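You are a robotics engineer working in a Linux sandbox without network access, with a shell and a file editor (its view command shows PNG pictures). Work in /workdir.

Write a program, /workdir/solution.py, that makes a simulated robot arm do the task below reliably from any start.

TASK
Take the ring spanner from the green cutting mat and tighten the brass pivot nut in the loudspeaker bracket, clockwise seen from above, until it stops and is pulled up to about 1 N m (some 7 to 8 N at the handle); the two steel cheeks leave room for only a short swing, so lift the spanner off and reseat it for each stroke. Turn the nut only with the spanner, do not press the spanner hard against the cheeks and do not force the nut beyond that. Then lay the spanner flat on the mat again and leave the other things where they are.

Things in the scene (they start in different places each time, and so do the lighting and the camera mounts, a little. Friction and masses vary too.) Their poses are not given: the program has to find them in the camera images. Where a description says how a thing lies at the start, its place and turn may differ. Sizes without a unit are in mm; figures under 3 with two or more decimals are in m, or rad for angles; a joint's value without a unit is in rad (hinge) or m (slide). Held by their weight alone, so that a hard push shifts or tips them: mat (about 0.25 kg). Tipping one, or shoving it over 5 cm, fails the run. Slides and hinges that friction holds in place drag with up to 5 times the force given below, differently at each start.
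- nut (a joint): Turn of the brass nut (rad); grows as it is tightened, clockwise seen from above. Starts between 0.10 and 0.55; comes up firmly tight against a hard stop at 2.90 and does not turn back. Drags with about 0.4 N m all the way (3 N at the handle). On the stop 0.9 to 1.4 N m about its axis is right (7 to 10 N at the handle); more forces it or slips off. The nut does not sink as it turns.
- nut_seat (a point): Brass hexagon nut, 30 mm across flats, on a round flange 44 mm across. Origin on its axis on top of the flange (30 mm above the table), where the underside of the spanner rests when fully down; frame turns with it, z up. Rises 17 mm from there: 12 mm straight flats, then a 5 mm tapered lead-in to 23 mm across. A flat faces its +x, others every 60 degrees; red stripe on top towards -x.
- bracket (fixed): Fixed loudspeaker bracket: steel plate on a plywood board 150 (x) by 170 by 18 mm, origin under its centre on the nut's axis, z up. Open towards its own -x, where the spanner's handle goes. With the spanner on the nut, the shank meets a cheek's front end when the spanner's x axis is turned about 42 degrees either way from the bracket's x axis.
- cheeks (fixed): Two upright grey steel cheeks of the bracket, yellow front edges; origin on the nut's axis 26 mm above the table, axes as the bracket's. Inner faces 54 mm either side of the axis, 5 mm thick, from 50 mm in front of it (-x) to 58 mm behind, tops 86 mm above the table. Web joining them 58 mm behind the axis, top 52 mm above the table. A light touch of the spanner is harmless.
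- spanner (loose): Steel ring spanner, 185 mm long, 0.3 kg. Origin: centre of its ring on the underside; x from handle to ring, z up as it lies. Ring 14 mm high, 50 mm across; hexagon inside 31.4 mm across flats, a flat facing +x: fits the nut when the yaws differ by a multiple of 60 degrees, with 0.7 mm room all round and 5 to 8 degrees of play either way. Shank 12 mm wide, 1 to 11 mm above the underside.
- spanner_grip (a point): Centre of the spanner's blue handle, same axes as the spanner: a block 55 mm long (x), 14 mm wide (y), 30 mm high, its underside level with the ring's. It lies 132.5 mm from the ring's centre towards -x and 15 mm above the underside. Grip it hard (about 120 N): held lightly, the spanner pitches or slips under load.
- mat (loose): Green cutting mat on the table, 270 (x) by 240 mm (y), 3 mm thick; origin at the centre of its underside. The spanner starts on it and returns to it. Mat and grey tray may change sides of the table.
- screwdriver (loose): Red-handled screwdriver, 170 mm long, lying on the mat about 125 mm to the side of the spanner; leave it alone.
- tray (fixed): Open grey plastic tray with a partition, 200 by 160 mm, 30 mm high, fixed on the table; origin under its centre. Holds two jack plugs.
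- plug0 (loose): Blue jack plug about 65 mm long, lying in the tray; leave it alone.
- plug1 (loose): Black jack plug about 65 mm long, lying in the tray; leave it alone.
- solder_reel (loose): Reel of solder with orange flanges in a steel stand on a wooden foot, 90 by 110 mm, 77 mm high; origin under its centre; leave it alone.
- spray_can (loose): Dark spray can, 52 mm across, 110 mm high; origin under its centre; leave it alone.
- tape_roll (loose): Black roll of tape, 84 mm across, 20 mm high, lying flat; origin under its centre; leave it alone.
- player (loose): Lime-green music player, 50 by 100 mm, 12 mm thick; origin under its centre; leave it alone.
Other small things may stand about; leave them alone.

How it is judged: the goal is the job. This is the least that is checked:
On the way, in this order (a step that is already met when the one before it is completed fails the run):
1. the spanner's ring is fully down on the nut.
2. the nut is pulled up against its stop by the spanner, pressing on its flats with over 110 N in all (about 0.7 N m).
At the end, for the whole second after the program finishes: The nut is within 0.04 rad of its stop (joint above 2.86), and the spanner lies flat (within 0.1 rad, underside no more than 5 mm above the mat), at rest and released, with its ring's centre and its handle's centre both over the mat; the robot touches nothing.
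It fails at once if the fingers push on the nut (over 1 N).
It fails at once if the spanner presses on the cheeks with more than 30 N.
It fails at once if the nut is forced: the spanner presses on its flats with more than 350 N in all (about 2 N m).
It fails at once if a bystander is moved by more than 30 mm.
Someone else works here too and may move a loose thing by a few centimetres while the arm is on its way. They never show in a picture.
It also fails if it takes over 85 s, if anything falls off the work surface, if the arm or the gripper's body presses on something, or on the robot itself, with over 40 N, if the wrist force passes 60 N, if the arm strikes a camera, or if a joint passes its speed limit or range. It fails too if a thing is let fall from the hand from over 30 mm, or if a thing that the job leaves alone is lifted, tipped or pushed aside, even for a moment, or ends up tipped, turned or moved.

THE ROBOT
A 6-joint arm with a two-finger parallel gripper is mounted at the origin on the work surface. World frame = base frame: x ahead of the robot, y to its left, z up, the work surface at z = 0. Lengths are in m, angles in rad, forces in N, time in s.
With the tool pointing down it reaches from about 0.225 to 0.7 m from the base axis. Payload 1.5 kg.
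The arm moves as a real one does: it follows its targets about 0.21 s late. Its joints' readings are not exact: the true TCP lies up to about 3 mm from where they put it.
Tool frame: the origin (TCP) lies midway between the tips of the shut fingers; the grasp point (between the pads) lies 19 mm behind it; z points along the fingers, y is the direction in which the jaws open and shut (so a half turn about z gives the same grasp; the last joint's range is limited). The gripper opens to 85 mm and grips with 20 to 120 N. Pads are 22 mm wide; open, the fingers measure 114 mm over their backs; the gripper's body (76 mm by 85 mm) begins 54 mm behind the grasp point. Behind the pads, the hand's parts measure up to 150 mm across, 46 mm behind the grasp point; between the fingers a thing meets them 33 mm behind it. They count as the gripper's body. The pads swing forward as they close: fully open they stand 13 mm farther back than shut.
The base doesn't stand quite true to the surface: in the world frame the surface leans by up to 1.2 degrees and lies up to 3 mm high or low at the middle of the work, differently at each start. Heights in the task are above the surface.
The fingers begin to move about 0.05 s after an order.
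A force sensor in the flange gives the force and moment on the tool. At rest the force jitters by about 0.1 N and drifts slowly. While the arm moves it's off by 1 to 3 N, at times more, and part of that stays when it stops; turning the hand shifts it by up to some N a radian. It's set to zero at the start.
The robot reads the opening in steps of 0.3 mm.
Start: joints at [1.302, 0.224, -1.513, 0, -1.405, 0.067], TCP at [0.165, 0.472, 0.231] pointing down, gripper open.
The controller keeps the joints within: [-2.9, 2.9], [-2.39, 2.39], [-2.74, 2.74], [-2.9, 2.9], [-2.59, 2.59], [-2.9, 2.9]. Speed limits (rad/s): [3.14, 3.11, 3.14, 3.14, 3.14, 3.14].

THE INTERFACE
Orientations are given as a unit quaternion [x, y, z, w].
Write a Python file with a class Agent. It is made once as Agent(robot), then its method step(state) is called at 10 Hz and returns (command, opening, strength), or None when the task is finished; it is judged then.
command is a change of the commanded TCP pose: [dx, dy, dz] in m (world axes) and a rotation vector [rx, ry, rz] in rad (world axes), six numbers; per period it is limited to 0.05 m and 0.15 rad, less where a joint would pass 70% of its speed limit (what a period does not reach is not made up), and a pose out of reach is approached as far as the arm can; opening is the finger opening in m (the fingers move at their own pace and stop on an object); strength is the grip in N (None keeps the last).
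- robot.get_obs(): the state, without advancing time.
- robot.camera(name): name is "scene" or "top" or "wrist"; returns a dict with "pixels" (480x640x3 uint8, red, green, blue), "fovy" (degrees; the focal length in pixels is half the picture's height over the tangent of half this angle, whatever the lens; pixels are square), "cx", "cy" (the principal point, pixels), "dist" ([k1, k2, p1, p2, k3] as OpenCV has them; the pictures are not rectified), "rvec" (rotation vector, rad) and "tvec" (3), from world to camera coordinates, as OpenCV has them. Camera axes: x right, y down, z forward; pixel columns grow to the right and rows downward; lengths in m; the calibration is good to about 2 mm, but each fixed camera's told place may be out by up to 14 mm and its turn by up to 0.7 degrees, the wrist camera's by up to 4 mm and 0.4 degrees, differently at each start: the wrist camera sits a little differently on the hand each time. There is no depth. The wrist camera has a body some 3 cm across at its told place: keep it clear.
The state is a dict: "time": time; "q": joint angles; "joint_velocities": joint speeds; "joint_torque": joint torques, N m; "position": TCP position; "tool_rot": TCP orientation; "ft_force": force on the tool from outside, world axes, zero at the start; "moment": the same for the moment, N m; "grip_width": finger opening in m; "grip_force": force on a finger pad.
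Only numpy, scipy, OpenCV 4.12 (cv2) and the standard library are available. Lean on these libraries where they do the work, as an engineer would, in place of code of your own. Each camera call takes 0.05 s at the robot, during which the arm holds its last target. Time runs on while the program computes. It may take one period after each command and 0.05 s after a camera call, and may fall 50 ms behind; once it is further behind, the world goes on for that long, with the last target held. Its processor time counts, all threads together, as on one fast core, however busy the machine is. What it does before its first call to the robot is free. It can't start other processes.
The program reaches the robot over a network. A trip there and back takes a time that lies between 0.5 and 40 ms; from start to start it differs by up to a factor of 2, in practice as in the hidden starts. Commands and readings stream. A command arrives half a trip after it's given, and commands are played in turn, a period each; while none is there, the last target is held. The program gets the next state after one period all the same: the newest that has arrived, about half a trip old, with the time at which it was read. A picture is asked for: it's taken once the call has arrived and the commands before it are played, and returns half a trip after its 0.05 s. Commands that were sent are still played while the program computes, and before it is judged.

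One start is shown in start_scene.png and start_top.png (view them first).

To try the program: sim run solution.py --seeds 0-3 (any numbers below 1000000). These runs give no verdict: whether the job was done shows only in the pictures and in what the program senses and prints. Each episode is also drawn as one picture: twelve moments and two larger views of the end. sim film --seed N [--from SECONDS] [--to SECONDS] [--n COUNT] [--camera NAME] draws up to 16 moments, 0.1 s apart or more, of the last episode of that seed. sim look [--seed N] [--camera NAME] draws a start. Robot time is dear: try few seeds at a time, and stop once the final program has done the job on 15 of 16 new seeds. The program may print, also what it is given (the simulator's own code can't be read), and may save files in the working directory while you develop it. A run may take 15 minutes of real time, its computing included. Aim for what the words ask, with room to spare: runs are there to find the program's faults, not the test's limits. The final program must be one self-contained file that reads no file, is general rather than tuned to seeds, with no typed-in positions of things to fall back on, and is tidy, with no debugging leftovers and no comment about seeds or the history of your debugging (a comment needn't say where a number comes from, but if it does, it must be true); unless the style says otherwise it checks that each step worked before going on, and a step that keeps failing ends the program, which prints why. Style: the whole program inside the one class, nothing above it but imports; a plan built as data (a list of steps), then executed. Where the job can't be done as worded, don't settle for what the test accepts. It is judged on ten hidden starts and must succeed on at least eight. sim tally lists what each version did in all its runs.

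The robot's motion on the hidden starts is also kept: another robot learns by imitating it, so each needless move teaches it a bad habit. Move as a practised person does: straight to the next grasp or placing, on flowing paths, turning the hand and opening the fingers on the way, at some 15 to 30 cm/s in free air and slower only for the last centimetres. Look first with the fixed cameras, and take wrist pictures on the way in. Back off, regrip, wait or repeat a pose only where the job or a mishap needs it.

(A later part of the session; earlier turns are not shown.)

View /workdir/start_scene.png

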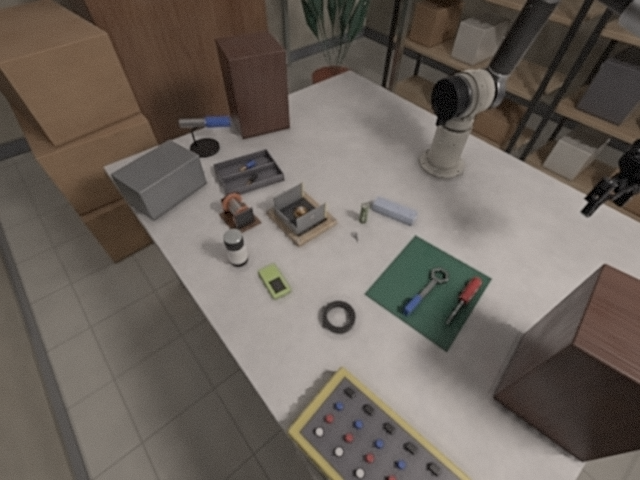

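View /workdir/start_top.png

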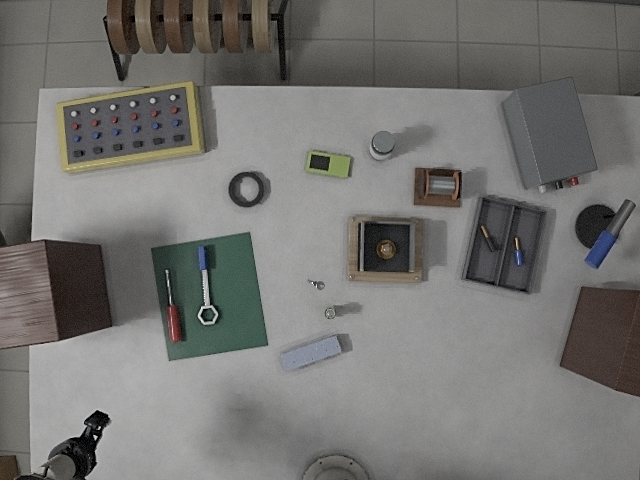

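```bash
cd /workdir; python3 -c "import matplotlib; print(matplotlib.__version__)"; cat > l.py <<'E'
import pickle,sys,numpy as np,glob,cv2
from scipy.spatial.transform import Rotation as R
np.set_printoptions(precision=2,suppress=True,linewidth=200)
log,pics=pickle.load(open('ex/e_580_14.pkl','rb'))
for st,p in log[1:]:
    M=R.from_quat(st['tool_rot']).as_matrix()
    print('%.2f'%st['time'],st['position']*1e3,(p-st['position'])*1e3,'%.1f'%np.degrees(np.arctan2(M[1,0],M[0,0])),np.degrees(M[:2,2]),st['ft_force'],st['moment'],'%.1f %.0f'%(st['grip_width']*1e3,st['grip_force']))
for tag,n,c,s0,s1 in pics:
    if n!='wrist': continue
    Rc=R.from_rotvec(c['rvec']).as_matrix(); C=-Rc.T@c['tvec']
    print(tag,s0['time'],s1['time'],[R.from_quat(s['tool_rot']).inv().apply(C-s['position'])*1e3 for s in (s0,s1)])
out=[]
for f in glob.glob('ex/*'):
    log,pics=pickle.load(open(f,'rb')); row=[]
    for tag,n,c,*_ in pics:
        if tag in('nutR','nutL','over','lift'):
            x,y={'nutR':(160,105),'nutL':(395,100),'over':(280,110),'lift':(255,290)}[tag]
            row.append(cv2.resize(c['pixels'][max(y-80,0):y+80,x-80:x+80,::-1],(480,480),interpolation=cv2.INTER_CUBIC))
    out.append(np.hstack(row))
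cv2.imwrite('pics/a.png',np.vstack(out))
E
python3 l.py
```

View /workdir/pics/a.png

```text
0.28 [164.68 471.81 230.71] [ 0.23 -0.53 -0.04] 70.8 [-0.03 -0.07] [-0.24 -0.03 -0.29] [-0.   -0.   -0.01] 81.9 0
0.38 [164.68 471.82 230.71] [ 0.94 -2.16 -0.17] 70.8 [-0.03 -0.07] [-0.24 -0.06  0.11] [ 0.01 -0.   -0.  ] 68.7 0
0.48 [164.69 471.83 231.11] [ 2.1  -4.87 -0.78] 70.6 [-0.01 -0.02] [ 0.18  0.26 -0.37] [-0.01  0.    0.02] 54.1 0
0.58 [165.02 471.72 232.89] [ 3.42 -8.52 -2.87] 70.1 [0.04 0.17] [0.14 0.26 0.31] [ 0.02  0.02 -0.01] 50.0 0
0.68 [166.13 468.56 232.8 ] [  4.41 -10.18  -3.16] 69.2 [0.02 0.1 ] [0.35 0.58 0.15] [0.01 0.01 0.01] 50.0 0
0.78 [167.91 464.27 231.54] [  5.19 -11.74  -2.37] 67.9 [0.   0.03] [-0.63 -0.51  0.16] [ 0.01 -0.01 -0.01] 50.0 0
0.88 [170.18 459.32 230.72] [  5.93 -13.68  -2.1 ] 66.3 [-0.01  0.  ] [ 0.33 -0.11  0.41] [ 0.01 -0.01 -0.  ] 50.0 0
0.98 [172.84 453.53 230.11] [  6.71 -15.79  -2.11] 64.3 [-0.01  0.  ] [-0.37  0.27  1.06] [ 0.01  0.   -0.  ] 50.0 0
1.08 [175.85 446.77 229.48] [  7.58 -17.9   -2.18] 62.0 [-0.01 -0.  ] [-0.27 -0.87  0.26] [-0.   -0.01 -0.01] 50.0 0
1.18 [179.24 439.11 228.88] [  8.49 -20.08  -2.37] 59.3 [-0.01 -0.  ] [-1.18 -0.64 -0.35] [ 0.01 -0.01 -0.  ] 50.0 0
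1.28 [183.03 430.49 228.21] [  9.4  -22.22  -2.56] 56.3 [-0.01 -0.  ] [-0.4  -1.17 -0.12] [ 0.01 -0.   -0.01] 50.0 0
1.38 [187.25 420.91 227.46] [ 10.28 -24.31  -2.73] 53.0 [-0.01 -0.  ] [ 0.04 -0.15 -1.09] [0. 0. 0.] 50.0 0
1.48 [191.86 410.38 226.62] [ 11.14 -26.32  -2.9 ] 49.4 [-0.01 -0.  ] [ 0.05 -0.61 -1.2 ] [ 0.01  0.   -0.02] 50.0 0
1.58 [196.88 398.95 225.72] [ 11.95 -28.25  -3.06] 45.4 [-0.01 -0.01] [-0.87  0.33  0.12] [ 0.   -0.   -0.02] 50.0 0
1.68 [202.29 386.65 224.76] [ 12.74 -30.11  -3.23] 41.2 [-0.01 -0.  ] [-0.86 -0.47 -0.62] [ 0.01 -0.   -0.01] 50.0 0
1.78 [208.06 373.51 223.74] [ 13.48 -31.89  -3.39] 36.6 [-0.01 -0.  ] [-0.82  0.11 -0.73] [ 0.01  0.01 -0.01] 50.0 0
1.88 [214.18 359.57 222.64] [ 14.18 -33.57  -3.54] 31.8 [-0.01 -0.  ] [-0.81 -0.37  0.87] [-0.   -0.01 -0.03] 50.0 0
1.98 [220.64 344.86 221.48] [ 14.83 -35.16  -3.68] 26.7 [-0.01  0.  ] [-1.35 -0.01 -0.43] [ 0.01 -0.01  0.  ] 50.0 0
2.08 [227.43 329.44 220.27] [ 15.44 -36.66  -3.81] 21.4 [-0.  0.] [-0.92 -0.41 -0.09] [ 0.   -0.02 -0.02] 50.0 0
2.18 [234.5  313.35 219.01] [ 16.01 -38.05  -3.94] 15.8 [-0.    0.01] [-0.83  1.14  0.06] [ 0.01 -0.02 -0.03] 50.0 0
2.28 [241.85 296.62 217.68] [ 16.52 -39.34  -4.05] 10.0 [-0.    0.01] [-0.19 -0.86 -0.2 ] [ 0.01 -0.01 -0.02] 50.0 0
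2.38 [249.45 279.33 216.32] [ 16.99 -40.53  -4.16] 4.0 [0.   0.02] [-2.41 -1.    0.06] [ 0.   -0.   -0.01] 50.0 0
2.48 [257.28 261.5  214.91] [ 17.42 -41.6   -4.25] -2.1 [0.01 0.02] [-1.66 -0.58 -0.13] [ 0.01 -0.01 -0.02] 50.0 0
2.58 [265.33 243.19 213.47] [ 17.78 -42.56  -4.35] -8.5 [0.01 0.02] [-2.09 -0.24  0.11] [ 0.01 -0.01 -0.01] 50.0 0
2.68 [273.55 224.47 211.98] [ 18.11 -43.43  -4.42] -15.0 [0.02 0.03] [-2.67 -0.7   0.09] [-0.01 -0.01 -0.02] 50.0 0
2.78 [281.95 205.37 210.47] [ 18.38 -44.17  -4.49] -21.6 [0.03 0.03] [-2.11  0.16 -1.5 ] [ 0.   -0.02 -0.02] 50.0 0
2.88 [290.47 185.95 208.93] [ 18.61 -44.79  -4.55] -28.3 [0.03 0.04] [-3.25  0.52 -0.56] [ 0.01 -0.01 -0.02] 50.0 0
2.98 [299.11 166.27 207.39] [ 18.79 -45.3   -4.61] -35.1 [0.04 0.04] [-2.01 -0.42 -0.13] [ 0.02 -0.01 -0.03] 50.0 0
3.08 [307.83 146.39 205.82] [ 18.92 -45.68  -4.66] -42.0 [0.05 0.04] [-1.95 -0.11 -0.25] [ 0.   -0.02 -0.02] 50.0 0
3.18 [316.66 126.35 204.63] [ 18.96 -45.95  -5.09] -49.0 [0.12 0.07] [-2.11 -0.62  0.44] [-0.01 -0.   -0.01] 50.0 0
3.28 [325.45 106.19 204.36] [ 19.02 -46.05  -6.42] -56.0 [0.34 0.15] [-2.07  0.01 -0.78] [-0.   -0.03 -0.02] 50.0 0
3.38 [332.78  85.45 201.72] [ 20.51 -45.5   -5.4 ] -63.0 [0.23 0.09] [-2.57  0.13  0.51] [-0.   -0.02 -0.01] 50.0 0
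3.48 [339.87  64.86 198.45] [ 22.16 -44.94  -3.72] -70.0 [-0.01  0.  ] [-3.33  0.36 -0.02] [-0.01 -0.01 -0.  ] 50.0 0
3.58 [348.7   44.95 196.99] [ 22.   -44.88  -3.84] -77.0 [0.01 0.01] [-2.01  0.24  1.16] [-0.   -0.   -0.01] 50.0 0
3.68 [357.45  25.14 195.6 ] [ 21.8  -44.65  -4.01] -83.9 [0.02 0.01] [-3.15 -0.87  0.86] [-0.01 -0.01 -0.01] 50.0 0
3.78 [366.05   5.48 194.14] [ 21.62 -44.26  -4.08] -90.8 [0.02 0.01] [-3.69  2.1   0.58] [-0.02 -0.02 -0.02] 50.0 0
3.88 [374.54 -13.96 192.7 ] [ 21.38 -43.72  -4.15] -97.6 [0.02 0.01] [-2.99  1.97  0.7 ] [-0.01 -0.03 -0.01] 50.0 0
3.98 [382.93 -33.13 191.3 ] [ 21.07 -43.05  -4.21] -104.3 [0.02 0.01] [-1.55  2.15 -0.34] [-0.02 -0.01  0.  ] 50.0 0
4.08 [391.18 -51.96 189.92] [ 20.69 -42.23  -4.27] -110.8 [0.02 0.01] [-2.33  0.27 -0.35] [-0.01 -0.02  0.01] 50.0 0
4.18 [399.24 -70.4  188.56] [ 20.26 -41.28  -4.31] -117.3 [0.02 0.01] [-4.64  1.89  0.83] [-0.02 -0.02  0.01] 50.0 0
4.28 [407.13 -88.41 187.25] [ 19.76 -40.18  -4.34] -123.5 [0.02 0.  ] [-1.29  2.53  0.22] [-0.02 -0.01 -0.  ] 50.0 0
4.38 [ 414.79 -105.91  185.95] [ 19.22 -38.97  -4.34] -129.6 [0.01 0.  ] [-2.82  1.63 -0.12] [-0.02 -0.01  0.  ] 50.0 0
4.48 [ 422.21 -122.88  184.7 ] [ 18.62 -37.63  -4.34] -135.5 [0.01 0.  ] [-3.06  2.36  0.49] [-0.03 -0.02  0.01] 50.0 0
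4.58 [ 429.42 -139.27  183.49] [ 17.92 -36.15  -4.31] -141.2 [0.02 0.  ] [-2.34  2.03 -0.01] [-0.02 -0.02  0.02] 50.0 0
4.68 [ 436.62 -155.09  182.33] [ 16.91 -34.5   -4.28] -146.6 [ 0.08 -0.02] [-2.41  1.11  1.33] [-0.01 -0.02  0.02] 50.0 0
4.78 [ 443.78 -170.3   181.19] [ 15.59 -32.65  -4.21] -151.8 [ 0.18 -0.05] [-1.53  2.14 -0.12] [-0.02 -0.01  0.02] 50.0 0
4.88 [ 450.85 -184.91  180.13] [ 13.99 -30.58  -4.14] -156.8 [ 0.33 -0.1 ] [-0.45  1.29  0.79] [-0.01 -0.01  0.01] 50.0 0
4.98 [ 457.45 -198.72  179.12] [ 12.49 -28.43  -4.06] -161.5 [ 0.46 -0.16] [-1.45  1.7  -1.65] [-0.02 -0.01 -0.  ] 50.0 0
5.08 [ 462.89 -211.44  178.16] [ 11.75 -26.48  -3.95] -165.8 [ 0.43 -0.16] [-0.91  2.06 -1.36] [-0.03  0.    0.01] 50.0 0
5.18 [ 468.05 -223.34  177.24] [ 10.88 -24.42  -3.82] -169.9 [ 0.43 -0.16] [-1.52  1.68 -0.91] [-0.02 -0.    0.02] 50.0 0
5.28 [ 472.83 -234.34  176.4 ] [  9.98 -22.29  -3.69] -173.7 [ 0.42 -0.17] [-1.36  2.25 -0.  ] [-0.02 -0.01  0.02] 50.0 0
5.38 [ 477.19 -244.43  175.62] [  9.07 -20.1   -3.53] -177.2 [ 0.42 -0.18] [-1.57  2.43 -1.16] [-0.03 -0.    0.02] 50.0 0
5.48 [ 481.17 -253.55  174.91] [  8.1  -17.86  -3.38] 179.7 [ 0.41 -0.18] [-1.71  2.54 -0.12] [-0.02 -0.01  0.02] 50.0 0
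5.58 [ 484.7  -261.7   174.26] [  7.13 -15.57  -3.19] 176.9 [ 0.41 -0.18] [-2.3   2.94  0.26] [-0.03 -0.01  0.02] 50.0 0
5.75 [ 489.31 -272.47  173.32] [ 4.62 -9.62 -2.63] 173.2 [ 0.35 -0.16] [-0.98  1.38 -0.09] [-0.03 -0.01  0.02] 50.0 0
5.85 [ 491.27 -276.53  172.7 ] [ 4.3  -9.32 -2.31] 171.7 [ 0.22 -0.1 ] [-1.25  1.6   0.21] [-0.02 -0.    0.03] 50.0 0
5.95 [ 493.39 -280.62  171.99] [ 3.36 -7.93 -1.82] 170.3 [ 0.14 -0.06] [-1.01  2.17 -0.38] [-0.02 -0.    0.01] 50.0 0
6.11 [ 495.86 -285.96  170.95] [ 1.6  -4.21 -0.9 ] 168.6 [ 0.06 -0.02] [-0.69  2.21 -0.09] [-0.03 -0.01  0.01] 50.0 0
6.21 [ 496.62 -287.83  170.65] [ 1.07 -2.88 -0.65] 167.9 [ 0.02 -0.  ] [-0.79  1.87 -0.  ] [-0.02 -0.01  0.01] 50.0 0
6.38 [ 497.53 -289.76  170.59] [ 0.16 -0.95 -0.59] 167.4 [ 0.01 -0.  ] [-0.42  1.55 -0.35] [-0.03 -0.01  0.01] 50.0 0
6.47 [ 497.69 -290.15  170.55] [-0.   -0.56 -0.55] 167.3 [0.01 0.  ] [-0.83  1.64 -0.3 ] [-0.02  0.    0.02] 50.0 0
6.58 [ 497.76 -290.28  170.56] [-0.07 -0.43 -0.56] 167.3 [0.01 0.  ] [-0.83  1.37 -0.5 ] [-0.02  0.    0.01] 50.0 0
6.67 [ 497.8  -290.34  170.59] [-0.11 -0.36 -0.59] 167.3 [0.01 0.  ] [-0.94  1.7  -0.34] [-0.02 -0.02  0.02] 50.0 0
6.78 [ 497.82 -290.37  170.59] [-0.12 -0.34 -0.59] 167.3 [0.01 0.  ] [-0.94  1.7  -0.37] [-0.01 -0.    0.02] 50.0 0
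6.93 [ 497.82 -290.4   170.56] [ 1.98 -1.17 -4.52] 167.3 [0.   0.01] [-0.83  1.58 -0.05] [-0.02  0.01  0.02] 50.0 0
7.03 [ 498.   -290.5   169.75] [  7.7   -3.51 -14.81] 167.3 [-0.05  0.03] [-1.2   1.82  0.46] [-0.01 -0.    0.02] 50.0 0
7.13 [ 499.15 -291.09  165.58] [ 15.07  -6.43 -26.68] 167.3 [-0.27  0.14] [-0.77  2.28  1.24] [0.01 0.03 0.01] 50.0 0
7.23 [ 505.08 -294.1   155.87] [ 18.6   -7.32 -34.77] 167.3 [-0.11  0.06] [-1.58  1.3   1.09] [-0.   -0.    0.03] 50.0 0
7.33 [ 512.34 -297.79  141.47] [ 19.87  -7.13 -36.41] 167.3 [-0.12  0.07] [-1.35  2.41 -0.5 ] [-0.03  0.    0.02] 50.0 0
7.43 [ 520.2  -301.78  125.22] [ 17.91  -5.58 -31.26] 167.3 [-0.18  0.1 ] [-0.75  0.98  0.86] [ 0.01 -0.02  0.01] 50.0 0
7.53 [ 527.43 -305.46  109.91] [ 12.79  -2.76 -19.91] 167.3 [-0.24  0.13] [-0.23  0.86  0.25] [-0.01 -0.02  0.01] 50.0 0
7.63 [ 532.78 -308.18   98.47] [ 7.43 -0.04 -8.47] 167.3 [-0.27  0.14] [-0.74  1.43 -0.62] [-0.03 -0.03  0.03] 50.0 0
7.73 [ 536.25 -309.11   92.87] [ 3.97  0.88 -2.87] 167.4 [-0.21  0.11] [-0.82  1.55 -0.51] [-0.02 -0.01  0.02] 50.0 0
7.83 [ 538.36 -308.88   91.52] [ 1.85  0.66 -1.52] 167.5 [-0.09  0.05] [-1.04  1.22  0.04] [-0.01 -0.02  0.02] 50.0 0
7.93 [ 539.54 -308.51   91.41] [ 0.68  0.29 -1.41] 167.6 [-0.01  0.01] [-1.19  1.08  0.18] [-0.01 -0.01  0.01] 50.0 0
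8.03 [ 540.03 -308.23   91.22] [ 0.19  0.   -1.22] 167.6 [ 0.02 -0.  ] [-0.89  1.32  0.42] [-0.01 -0.01  0.01] 50.0 0
8.20 [ 540.27 -308.     90.83] [-0.05 -0.23 -5.65] 167.7 [0.01 0.  ] [-0.89  1.5   0.65] [0.   0.01 0.02] 50.0 0
8.30 [ 540.92 -308.25   90.01] [ -0.71   0.03 -18.01] 167.8 [ 0.1  -0.04] [-1.3   2.05  0.54] [-0.02  0.    0.02] 50.0 0
8.40 [ 543.17 -309.36   86.55] [ -2.96   1.14 -32.55] 167.9 [ 0.39 -0.19] [-0.3   1.71  1.21] [-0.02 -0.    0.02] 50.0 0
8.50 [ 543.77 -309.65   75.58] [ -3.55   1.43 -39.58] 167.9 [ 0.46 -0.22] [-0.26  0.47  0.7 ] [-0.01 -0.    0.02] 50.0 0
8.60 [ 542.07 -308.78   58.17] [ -1.85   0.56 -35.35] 167.9 [ 0.2  -0.09] [ 0.15  1.36 -0.22] [0.   0.01 0.01] 50.0 0
8.70 [ 540.88 -308.2    40.97] [ -0.66  -0.02 -22.97] 168.0 [0.01 0.  ] [-0.68  1.42 -0.49] [-0.02 -0.    0.02] 50.0 0
8.80 [ 540.22 -307.87   28.25] [ -0.01  -0.36 -10.25] 168.0 [-0.08  0.05] [0.03 0.87 0.51] [ 0.   -0.01 -0.  ] 50.0 0
8.90 [ 540.1  -307.82   21.84] [ 0.11 -0.4  -3.84] 168.0 [-0.08  0.05] [-0.05  1.88 -0.19] [-0.    0.    0.01] 50.0 0
9.00 [ 540.45 -307.98   19.96] [-0.23 -0.24 -1.96] 168.0 [-0.01  0.01] [-0.54  1.79  0.15] [-0.01 -0.    0.01] 50.0 0
9.10 [ 540.67 -308.09   19.53] [-0.46 -0.13 -1.53] 168.0 [ 0.05 -0.02] [-0.62  1.91  0.34] [-0.02 -0.    0.02] 50.0 0
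9.20 [ 540.64 -308.08   19.21] [-0.42 -0.14 -1.21] 168.0 [ 0.05 -0.02] [-0.81  1.6   0.13] [-0.01  0.    0.03] 50.0 0
9.37 [ 540.49 -308.     18.82] [-0.27 -0.23 -0.82] 168.0 [ 0.03 -0.01] [-0.79  1.65  0.04] [-0.   -0.01  0.02] 46.5 0
9.47 [ 540.43 -307.97   18.71] [-0.21 -0.26 -0.71] 168.0 [ 0.02 -0.  ] [-0.82  1.45  0.26] [0.   0.   0.02] 31.6 0
9.57 [ 540.42 -308.03   18.68] [-0.2  -0.19 -0.68] 168.0 [ 0.02 -0.01] [-0.7   0.1   1.25] [-0.19  0.    0.03] 16.7 0
9.67 [ 540.7  -308.19   19.06] [-0.48 -0.03 -1.06] 168.1 [ 0.05 -0.04] [-0.04  1.83 19.83] [ 0.02 -0.13 -0.04] 10.1 119
9.77 [ 540.69 -308.2    19.06] [-0.47 -0.02 -1.06] 168.1 [ 0.05 -0.04] [ 0.32  2.08 19.79] [ 0.09 -0.18 -0.04] 10.1 119
9.87 [ 540.69 -308.2    19.07] [-0.47 -0.03 -1.07] 168.1 [ 0.05 -0.04] [ 0.07  1.99 19.83] [ 0.08 -0.18 -0.04] 10.1 119
9.97 [ 540.69 -308.2    19.06] [-0.47 -0.02 -1.06] 168.1 [ 0.05 -0.04] [ 0.02  1.9  19.78] [ 0.08 -0.19 -0.04] 10.1 119
10.07 [ 540.69 -308.2    19.07] [-0.48 -0.02 -1.07] 168.1 [ 0.05 -0.04] [-0.01  1.76 19.7 ] [ 0.08 -0.19 -0.04] 10.1 119
10.17 [ 540.69 -308.19   19.06] [-0.48 -0.03 -1.06] 168.1 [ 0.05 -0.04] [ 0.    1.99 19.83] [ 0.09 -0.19 -0.04] 10.1 119
10.27 [ 540.69 -308.2    19.06] [-0.47 -0.02 -1.06] 168.1 [ 0.05 -0.04] [ 0.14  1.86 19.63] [ 0.09 -0.18 -0.05] 10.1 119
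10.43 [ 540.7  -308.19   19.07] [-0.48 -0.03  3.22] 168.1 [ 0.05 -0.04] [ 0.16  1.95 19.89] [ 0.09 -0.19 -0.06] 10.1 119
10.53 [ 540.69 -308.19   19.06] [-0.48 -0.03 15.55] 168.1 [ 0.05 -0.04] [ 0.01  1.85 19.71] [ 0.08 -0.19 -0.04] 10.1 119
10.63 [ 539.91 -307.78   19.7 ] [ 0.3  -0.44 33.8 ] 168.1 [-0.06  0.02] [ 0.29  1.34 -3.3 ] [-0.07 -0.15  0.  ] 9.7 117
10.73 [ 536.08 -305.85   27.09] [ 4.13 -2.37 49.58] 168.1 [-0.67  0.33] [-1.53  1.82 -5.1 ] [-0.01 -0.07  0.01] 9.7 117
10.83 [ 537.26 -306.44   46.26] [ 2.96 -1.78 55.07] 168.1 [-0.52  0.25] [-1.02  0.33 -2.85] [-0.04 -0.15  0.02] 9.7 117
10.93 [ 538.69 -307.17   68.9 ] [ 1.52 -1.05 55.6 ] 168.1 [-0.32  0.15] [-0.68  1.29 -2.98] [-0.05 -0.14  0.01] 9.7 117
11.03 [ 539.02 -307.33   91.88] [ 1.2  -0.89 51.51] 168.1 [-0.29  0.14] [-0.93  1.67 -3.01] [-0.05 -0.12  0.01] 9.7 117
11.13 [ 539.4  -307.52  114.12] [ 0.82 -0.7  41.6 ] 168.1 [-0.24  0.12] [-0.98  2.17 -2.91] [-0.05 -0.12  0.01] 9.7 117
11.23 [ 539.71 -307.68  133.01] [ 0.5  -0.54 26.99] 168.1 [-0.18  0.08] [-1.04  1.52 -2.3 ] [-0.04 -0.11  0.01] 9.7 117
11.33 [ 539.82 -307.73  146.45] [ 0.39 -0.5  13.55] 168.1 [-0.14  0.07] [-1.44  0.91 -2.88] [-0.03 -0.11  0.02] 9.7 117
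11.43 [ 540.03 -307.85  154.25] [ 0.18 -0.37  5.75] 168.1 [-0.08  0.04] [-0.78  1.89 -2.19] [-0.04 -0.13  0.02] 9.7 117
11.53 [ 539.98 -307.82  157.4 ] [ 0.23 -0.41  2.6 ] 168.1 [-0.08  0.04] [-0.53  1.37 -3.2 ] [-0.05 -0.12  0.01] 9.7 117
11.63 [ 539.92 -307.77  158.64] [ 0.3  -0.45  1.36] 168.1 [-0.09  0.04] [-0.87  1.95 -3.49] [-0.05 -0.12  0.02] 9.7 117
11.73 [ 540.02 -307.82  159.4 ] [ 0.19 -0.4   0.6 ] 168.1 [-0.07  0.03] [-0.45  1.46 -3.15] [-0.04 -0.11  0.01] 9.7 117
11.90 [ 540.19 -307.91  160.11] [-0.01  0.04 -0.11] 168.0 [-0.03  0.01] [-0.33  1.46 -2.61] [-0.04 -0.12  0.01] 9.7 117
12.00 [ 540.22 -307.93  160.33] [-0.16  1.11 -0.33] 168.0 [-0.02  0.  ] [-0.06  1.44 -2.63] [-0.04 -0.13  0.  ] 9.7 117
12.10 [ 540.37 -307.82  160.81] [-0.51  2.74 -0.81] 168.3 [ 0.02 -0.02] [-0.41  1.6  -3.32] [-0.03 -0.13  0.01] 9.7 117
12.20 [ 541.01 -307.05  161.92] [-1.44  4.38 -1.92] 169.1 [ 0.11 -0.06] [-0.54  1.14 -3.07] [-0.04 -0.11  0.01] 9.7 117
12.30 [ 541.61 -305.71  163.33] [-2.4   6.14 -3.33] 170.3 [ 0.21 -0.11] [-0.15  1.26 -2.28] [-0.04 -0.13  0.02] 9.7 117
12.40 [ 540.14 -302.77  162.57] [-1.36  6.95 -2.57] 172.0 [ 0.02 -0.01] [-0.71  1.52 -2.19] [-0.03 -0.12  0.02] 9.7 117
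12.50 [ 538.72 -299.28  161.73] [-0.43  7.83 -1.73] 174.2 [-0.17  0.08] [-0.18  0.26 -3.07] [-0.01 -0.1   0.  ] 9.7 117
12.60 [ 538.5  -295.8   161.78] [-0.79  9.34 -1.78] 176.8 [-0.14  0.06] [-1.35  0.47 -3.11] [-0.03 -0.13  0.02] 9.7 117
12.70 [ 538.05 -291.59  161.84] [-0.98 10.71 -1.84] 179.9 [-0.13  0.06] [-1.02  0.23 -1.83] [-0.01 -0.13  0.03] 9.7 117
12.80 [ 537.49 -286.76  161.83] [-1.13 12.   -1.83] -176.6 [-0.14  0.06] [-1.05  1.46 -2.47] [-0.   -0.13  0.03] 9.7 117
12.90 [ 536.87 -281.35  161.82] [-1.27 13.24 -1.82] -172.6 [-0.14  0.06] [-1.32  1.4  -2.8 ] [-0.01 -0.14  0.01] 9.7 117
13.00 [ 536.18 -275.37  161.82] [-1.41 14.39 -1.82] -168.2 [-0.14  0.06] [-1.22  0.76 -2.86] [ 0.02 -0.13  0.02] 9.7 117
13.10 [ 535.44 -268.88  161.82] [-1.54 15.48 -1.82] -163.5 [-0.14  0.06] [-0.77  1.31 -2.26] [ 0.03 -0.12  0.01] 9.7 117
13.20 [ 534.64 -261.88  161.83] [-1.66 16.47 -1.83] -158.4 [-0.14  0.06] [-1.47  0.98 -3.15] [ 0.03 -0.13  0.01] 9.7 117
13.30 [ 533.78 -254.44  161.83] [-1.76 17.38 -1.83] -152.9 [-0.15  0.05] [-1.96  1.81 -2.29] [ 0.05 -0.12  0.01] 9.7 117
13.40 [ 532.88 -246.57  161.84] [-1.86 18.19 -1.84] -147.1 [-0.15  0.05] [-1.51  0.67 -2.66] [ 0.06 -0.11  0.02] 9.7 117
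13.50 [ 531.93 -238.33  161.85] [-1.94 18.89 -1.85] -141.1 [-0.15  0.05] [-1.62  0.81 -2.42] [ 0.07 -0.11  0.02] 9.7 117
13.60 [ 530.94 -229.78  161.86] [-2.02 19.5  -1.86] -134.8 [-0.15  0.05] [-2.16  0.45 -2.77] [ 0.07 -0.1  -0.01] 9.7 117
13.70 [ 529.92 -220.91  161.86] [-2.07 19.99 -1.86] -128.4 [-0.15  0.05] [-2.49 -0.35 -2.77] [ 0.09 -0.09  0.02] 9.7 117
13.80 [ 528.87 -211.83  161.87] [-2.11 20.38 -1.87] -121.7 [-0.15  0.05] [-2.27  0.09 -2.53] [ 0.09 -0.07  0.02] 9.7 117
13.90 [ 527.79 -202.56  161.87] [-2.13 20.66 -1.87] -114.9 [-0.16  0.04] [-1.8   0.89 -1.92] [ 0.1  -0.07  0.01] 9.7 117
14.00 [ 526.7  -193.15  161.89] [-2.15 20.82 -1.89] -108.0 [-0.16  0.04] [-3.22 -0.48 -2.59] [ 0.11 -0.06  0.02] 9.7 117
14.10 [ 525.6  -183.64  161.9 ] [-2.15 20.87 -1.9 ] -101.1 [-0.16  0.04] [-1.54 -0.04 -2.52] [ 0.13 -0.04  0.02] 9.7 117
14.20 [ 524.49 -174.11  161.91] [-2.13 20.81 -1.91] -94.1 [-0.16  0.04] [-2.87  0.07 -2.21] [ 0.13 -0.04 -0.  ] 9.7 117
14.30 [ 523.38 -164.59  161.9 ] [-2.09 20.64 -1.9 ] -87.1 [-0.16  0.04] [-1.67  1.23 -2.08] [ 0.13  0.01 -0.01] 9.7 117
14.40 [ 522.28 -155.13  161.91] [-2.05 20.35 -1.91] -80.2 [-0.16  0.03] [-2.02 -0.84 -3.01] [ 0.13 -0.    0.01] 9.7 117
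14.50 [ 521.19 -145.78  161.92] [-1.99 19.94 -1.92] -73.3 [-0.16  0.03] [-2.71 -0.79 -2.88] [0.12 0.01 0.01] 9.7 117
14.60 [ 520.12 -136.6   161.93] [-1.92 19.44 -1.93] -66.6 [-0.16  0.03] [-2.52 -0.02 -2.01] [ 0.12  0.02 -0.01] 9.7 117
14.70 [ 519.08 -127.64  161.95] [-1.84 18.83 -1.95] -60.1 [-0.16  0.03] [-1.9  -0.91 -2.17] [0.12 0.03 0.  ] 9.7 117
14.80 [ 518.05 -118.94  161.94] [-1.74 18.12 -1.94] -53.7 [-0.17  0.02] [-3.23 -1.01 -2.62] [ 0.11  0.03 -0.01] 9.7 117
14.90 [ 517.08 -110.54  161.96] [-1.64 17.3  -1.96] -47.5 [-0.17  0.02] [-2.31 -0.85 -2.88] [ 0.11  0.05 -0.  ] 9.7 117
15.00 [ 516.13 -102.51  161.96] [-1.51 16.4  -1.96] -41.7 [-0.17  0.02] [-3.02 -0.94 -2.41] [ 0.09  0.06 -0.02] 9.7 117
15.10 [515.23 -94.85 161.96] [-1.38 15.39 -1.96] -36.1 [-0.17  0.02] [-3.47 -0.21 -2.34] [ 0.1   0.08 -0.01] 9.7 117
15.20 [514.39 -87.65 161.96] [-1.24 14.31 -1.96] -30.8 [-0.17  0.01] [-1.5  -0.14 -3.08] [ 0.09  0.09 -0.01] 9.7 117
15.30 [513.61 -80.9  161.98] [-1.1  13.14 -1.98] -25.8 [-0.17  0.01] [-2.07 -0.65 -2.07] [ 0.08  0.09 -0.01] 9.7 117
15.40 [512.87 -74.68 161.98] [-0.94 11.9  -1.98] -21.3 [-0.17  0.01] [-1.43 -1.63 -1.64] [ 0.06  0.12 -0.01] 9.7 117
15.50 [512.21 -68.99 161.98] [-0.78 10.6  -1.98] -17.1 [-0.17  0.01] [-2.26 -0.61 -2.59] [ 0.06  0.1  -0.01] 9.7 117
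15.60 [511.61 -63.9  161.99] [-0.62  9.25 -1.99] -13.4 [-0.16  0.  ] [-1.92 -1.38 -2.23] [ 0.05  0.11 -0.01] 9.7 117
15.70 [511.08 -59.38 162.  ] [-0.44  7.83 -2.  ] -10.1 [-0.17  0.  ] [-1.36 -1.64 -1.82] [ 0.05  0.11 -0.01] 9.7 117
15.86 [510.43 -53.74 162.01] [-0.07  4.6  -2.01] -6.0 [-0.16  0.  ] [-1.57 -0.99 -1.8 ] [ 0.03  0.13 -0.01] 9.7 117
15.96 [510.54 -51.53 161.69] [-0.38  4.13 -1.69] -4.3 [-0.08 -0.  ] [-0.8  -1.28 -1.56] [ 0.02  0.11 -0.01] 9.7 117
16.12 [510.19 -48.45 160.97] [-0.15  2.1  -0.97] -2.0 [-0.06 -0.  ] [-1.57 -1.21 -2.55] [ 0.02  0.12 -0.02] 9.7 117
16.23 [510.15 -47.36 160.82] [-0.15  1.36 -0.82] -1.2 [-0.04 -0.  ] [-0.98 -2.02 -2.23] [ 0.02  0.12 -0.  ] 9.7 117
16.38 [510.08 -46.23 160.68] [-0.08  0.23 -0.68] -0.3 [-0.02 -0.  ] [-1.35 -1.58 -2.57] [ 0.03  0.12 -0.01] 9.7 117
16.48 [510.08 -45.96 160.64] [-0.08 -0.04 -0.64] -0.1 [-0.01 -0.01] [-0.91 -1.43 -2.53] [ 0.02  0.11 -0.  ] 9.7 117
16.58 [510.08 -45.87 160.61] [-0.08 -0.13 -0.61] -0.0 [-0.01 -0.01] [-0.97 -1.29 -2.56] [ 0.02  0.12 -0.02] 9.7 117
16.68 [510.09 -45.83 160.59] [-0.09 -0.17 -0.59] -0.0 [-0.01 -0.01] [-1.13 -1.45 -2.88] [ 0.01  0.12 -0.  ] 9.7 117
16.78 [510.09 -45.82 160.58] [-0.09 -0.18 -0.58] -0.0 [-0.01 -0.01] [-1.06 -1.63 -2.75] [ 0.01  0.12 -0.  ] 9.7 117
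16.95 [510.11 -45.78 160.58] [-0.11  4.73 -0.96] 0.0 [-0.   -0.01] [-0.97 -1.74 -2.76] [-0.01  0.12 -0.01] 9.7 117
17.05 [510.13 -44.5  160.47] [-0.13 17.53 -1.93] 0.1 [ 0.   -0.01] [-1.22 -1.96 -2.77] [-0.03  0.11 -0.02] 9.7 117
17.15 [510.19 -38.74 160.  ] [-0.19 32.87 -3.09] -0.0 [ 0.   -0.01] [-2.24 -2.19 -2.95] [-0.06  0.1  -0.04] 9.7 117
17.25 [510.3  -26.11 159.02] [-0.3  45.11 -4.02] -0.1 [ 0.   -0.01] [-1.06 -2.35 -2.68] [-0.05  0.11 -0.02] 9.7 117
17.35 [510.48  -7.31 157.75] [-0.48 51.18 -4.66] -0.0 [ 0.01 -0.01] [-1.61 -0.59 -2.73] [-0.04  0.12 -0.02] 9.7 117
17.45 [510.84  15.18 157.24] [-0.84 49.79 -5.77] 0.0 [0.15 0.01] [-0.73 -0.67 -3.81] [ 0.01  0.12 -0.01] 9.7 117
17.55 [510.58  38.24 157.03] [-0.58 40.81 -6.65] 0.1 [0.3  0.04] [-1.15 -1.04 -1.88] [ 0.06  0.09 -0.02] 9.7 117
17.65 [508.84  58.26 154.64] [ 1.16 25.74 -4.64] 0.2 [0.16 0.02] [-1.23 -0.86 -1.87] [0.08 0.11 0.  ] 9.7 117
17.75 [507.31  72.33 152.01] [ 2.69 11.67 -2.01] 0.2 [-0.06 -0.02] [-1.95 -0.73 -4.2 ] [0.1  0.16 0.  ] 9.7 117
17.85 [508.39  79.79 151.28] [ 1.61  4.21 -1.28] 0.2 [-0.02 -0.01] [-1.37 -1.01 -2.17] [ 0.07  0.1  -0.01] 9.7 117
17.95 [509.21  82.47 150.93] [ 0.79  1.53 -0.93] 0.1 [-0.01 -0.01] [-1.65 -1.49 -2.69] [ 0.04  0.1  -0.02] 9.7 117
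18.05 [509.54  83.23 150.66] [ 0.46  0.77 -0.66] 0.0 [-0.02 -0.01] [-1.09 -1.57 -2.24] [ 0.02  0.12 -0.02] 9.7 117
18.15 [509.78  83.54 150.59] [ 0.22  0.46 -0.59] -0.0 [-0.02 -0.01] [-1.29 -1.39 -2.4 ] [-0.    0.11 -0.02] 9.7 117
18.32 [509.97  83.86 150.56] [-3.06 -3.33 -3.04] -0.0 [-0.01 -0.01] [-0.94 -0.98 -2.02] [ 0.02  0.11 -0.02] 9.7 117
18.42 [510.76  84.03 150.57] [-12.53 -13.21  -9.98] -0.0 [0.14 0.03] [-1.92 -1.21 -2.17] [ 0.01  0.13 -0.02] 9.7 117
18.52 [508.61  82.36 146.84] [-22.91 -25.57 -16.27] 0.2 [0.17 0.04] [ 0.07  1.26 -3.12] [0.13 0.02 0.  ] 9.7 117
18.62 [499.58  73.69 139.44] [-27.78 -32.48 -20.  ] 0.3 [-0.05 -0.02] [-1.56 -0.26 -2.37] [ 0.05  0.11 -0.02] 9.7 117
18.72 [488.8   61.28 130.95] [-29.53 -34.11 -21.53] 0.3 [-0.05 -0.02] [-0.66 -0.06 -2.63] [ 0.03  0.09 -0.03] 9.7 117
18.82 [476.42  47.17 121.26] [-25.83 -29.71 -18.79] 0.2 [-0.07 -0.02] [-0.58 -0.01 -1.93] [-0.02  0.13 -0.02] 9.7 117
18.92 [464.59  34.06 112.14] [-17.09 -20.06 -12.14] 0.2 [-0.12 -0.02] [-1.72 -0.86 -2.74] [-0.05  0.15 -0.02] 9.7 117
19.02 [455.78  24.51 105.47] [ -8.28 -10.51  -5.47] 0.1 [-0.14 -0.02] [-1.38 -1.17 -3.67] [-0.03  0.18 -0.01] 9.7 117
19.12 [451.1   19.08 102.17] [-3.6  -5.08 -2.17] 0.1 [-0.11 -0.02] [-1.61 -1.12 -2.62] [-0.02  0.16 -0.02] 9.7 117
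19.22 [449.46  16.58 101.24] [-1.96 -2.58 -1.24] 0.1 [-0.02 -0.01] [-1.13 -0.77 -2.41] [-0.01  0.13 -0.02] 9.7 117
19.32 [448.76  15.47 100.94] [-1.26 -1.47 -0.94] 0.1 [ 0.02 -0.  ] [-0.71 -0.4  -2.04] [-0.02  0.12 -0.01] 9.7 117
19.42 [448.29  14.91 100.75] [-0.79 -0.91 -0.75] 0.0 [ 0.02 -0.  ] [-0.84 -0.76 -2.76] [ 0.01  0.12 -0.  ] 9.7 117
start 0.0 0.1167 [array([  78.23,   18.71, -140.83]), array([  78.23,   18.7 , -140.83])]
mov 5.5833 5.65 [array([  77.47,   18.07, -140.73]), array([  80.49,   20.47, -141.14])]
mov 5.95 6.0083 [array([  77.69,   18.4 , -140.73]), array([  79.49,   19.43, -141.1 ])]
mov 6.2083 6.275 [array([  78.03,   18.6 , -140.82]), array([  78.79,   18.99, -140.85])]
over 6.775 6.8333 [array([  78.23,   18.7 , -140.83]), array([  78.24,   18.71, -140.84])]
mid 8.0333 8.1 [array([  78.19,   18.75, -140.79]), array([  78.3 ,   18.61, -140.97])]
low 9.2 9.2667 [array([  78.24,   18.71, -140.79]), array([  78.19,   18.7 , -140.96])]
grip 10.2667 10.3333 [array([  78.23,   18.71, -140.83]), array([  78.23,   18.71, -140.83])]
lift 11.7333 11.8 [array([  78.22,   18.7 , -140.93]), array([  78.26,   18.72, -140.58])]
mov 15.7 15.7583 [array([  78.19,   17.34, -140.84]), array([  78.25,   21.95, -140.83])]
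mov 15.9583 16.025 [array([  78.25,   17.99, -140.75]), array([  78.17,   20.77, -141.1 ])]
mov 16.225 16.2833 [array([  78.25,   18.39, -140.81]), array([  78.18,   19.43, -140.87])]
nutR 16.7833 16.85 [array([  78.23,   18.7 , -140.84]), array([  78.23,   18.72, -140.84])]
nutL 18.15 18.2167 [array([  78.26,   18.67, -140.83]), array([  78.16,   18.81, -140.83])]
hover 19.4167 19.4833 [array([  78.17,   18.77, -140.81]), array([  78.37,   18.54, -140.88])]
Traceback (most recent call last):
  File "<string>", line 1, in <module>
    import matplotlib; print(matplotlib.__version__)
    ^^^^^^^^^^^^^^^^^
ModuleNotFoundError: No module named 'matplotlib'
```

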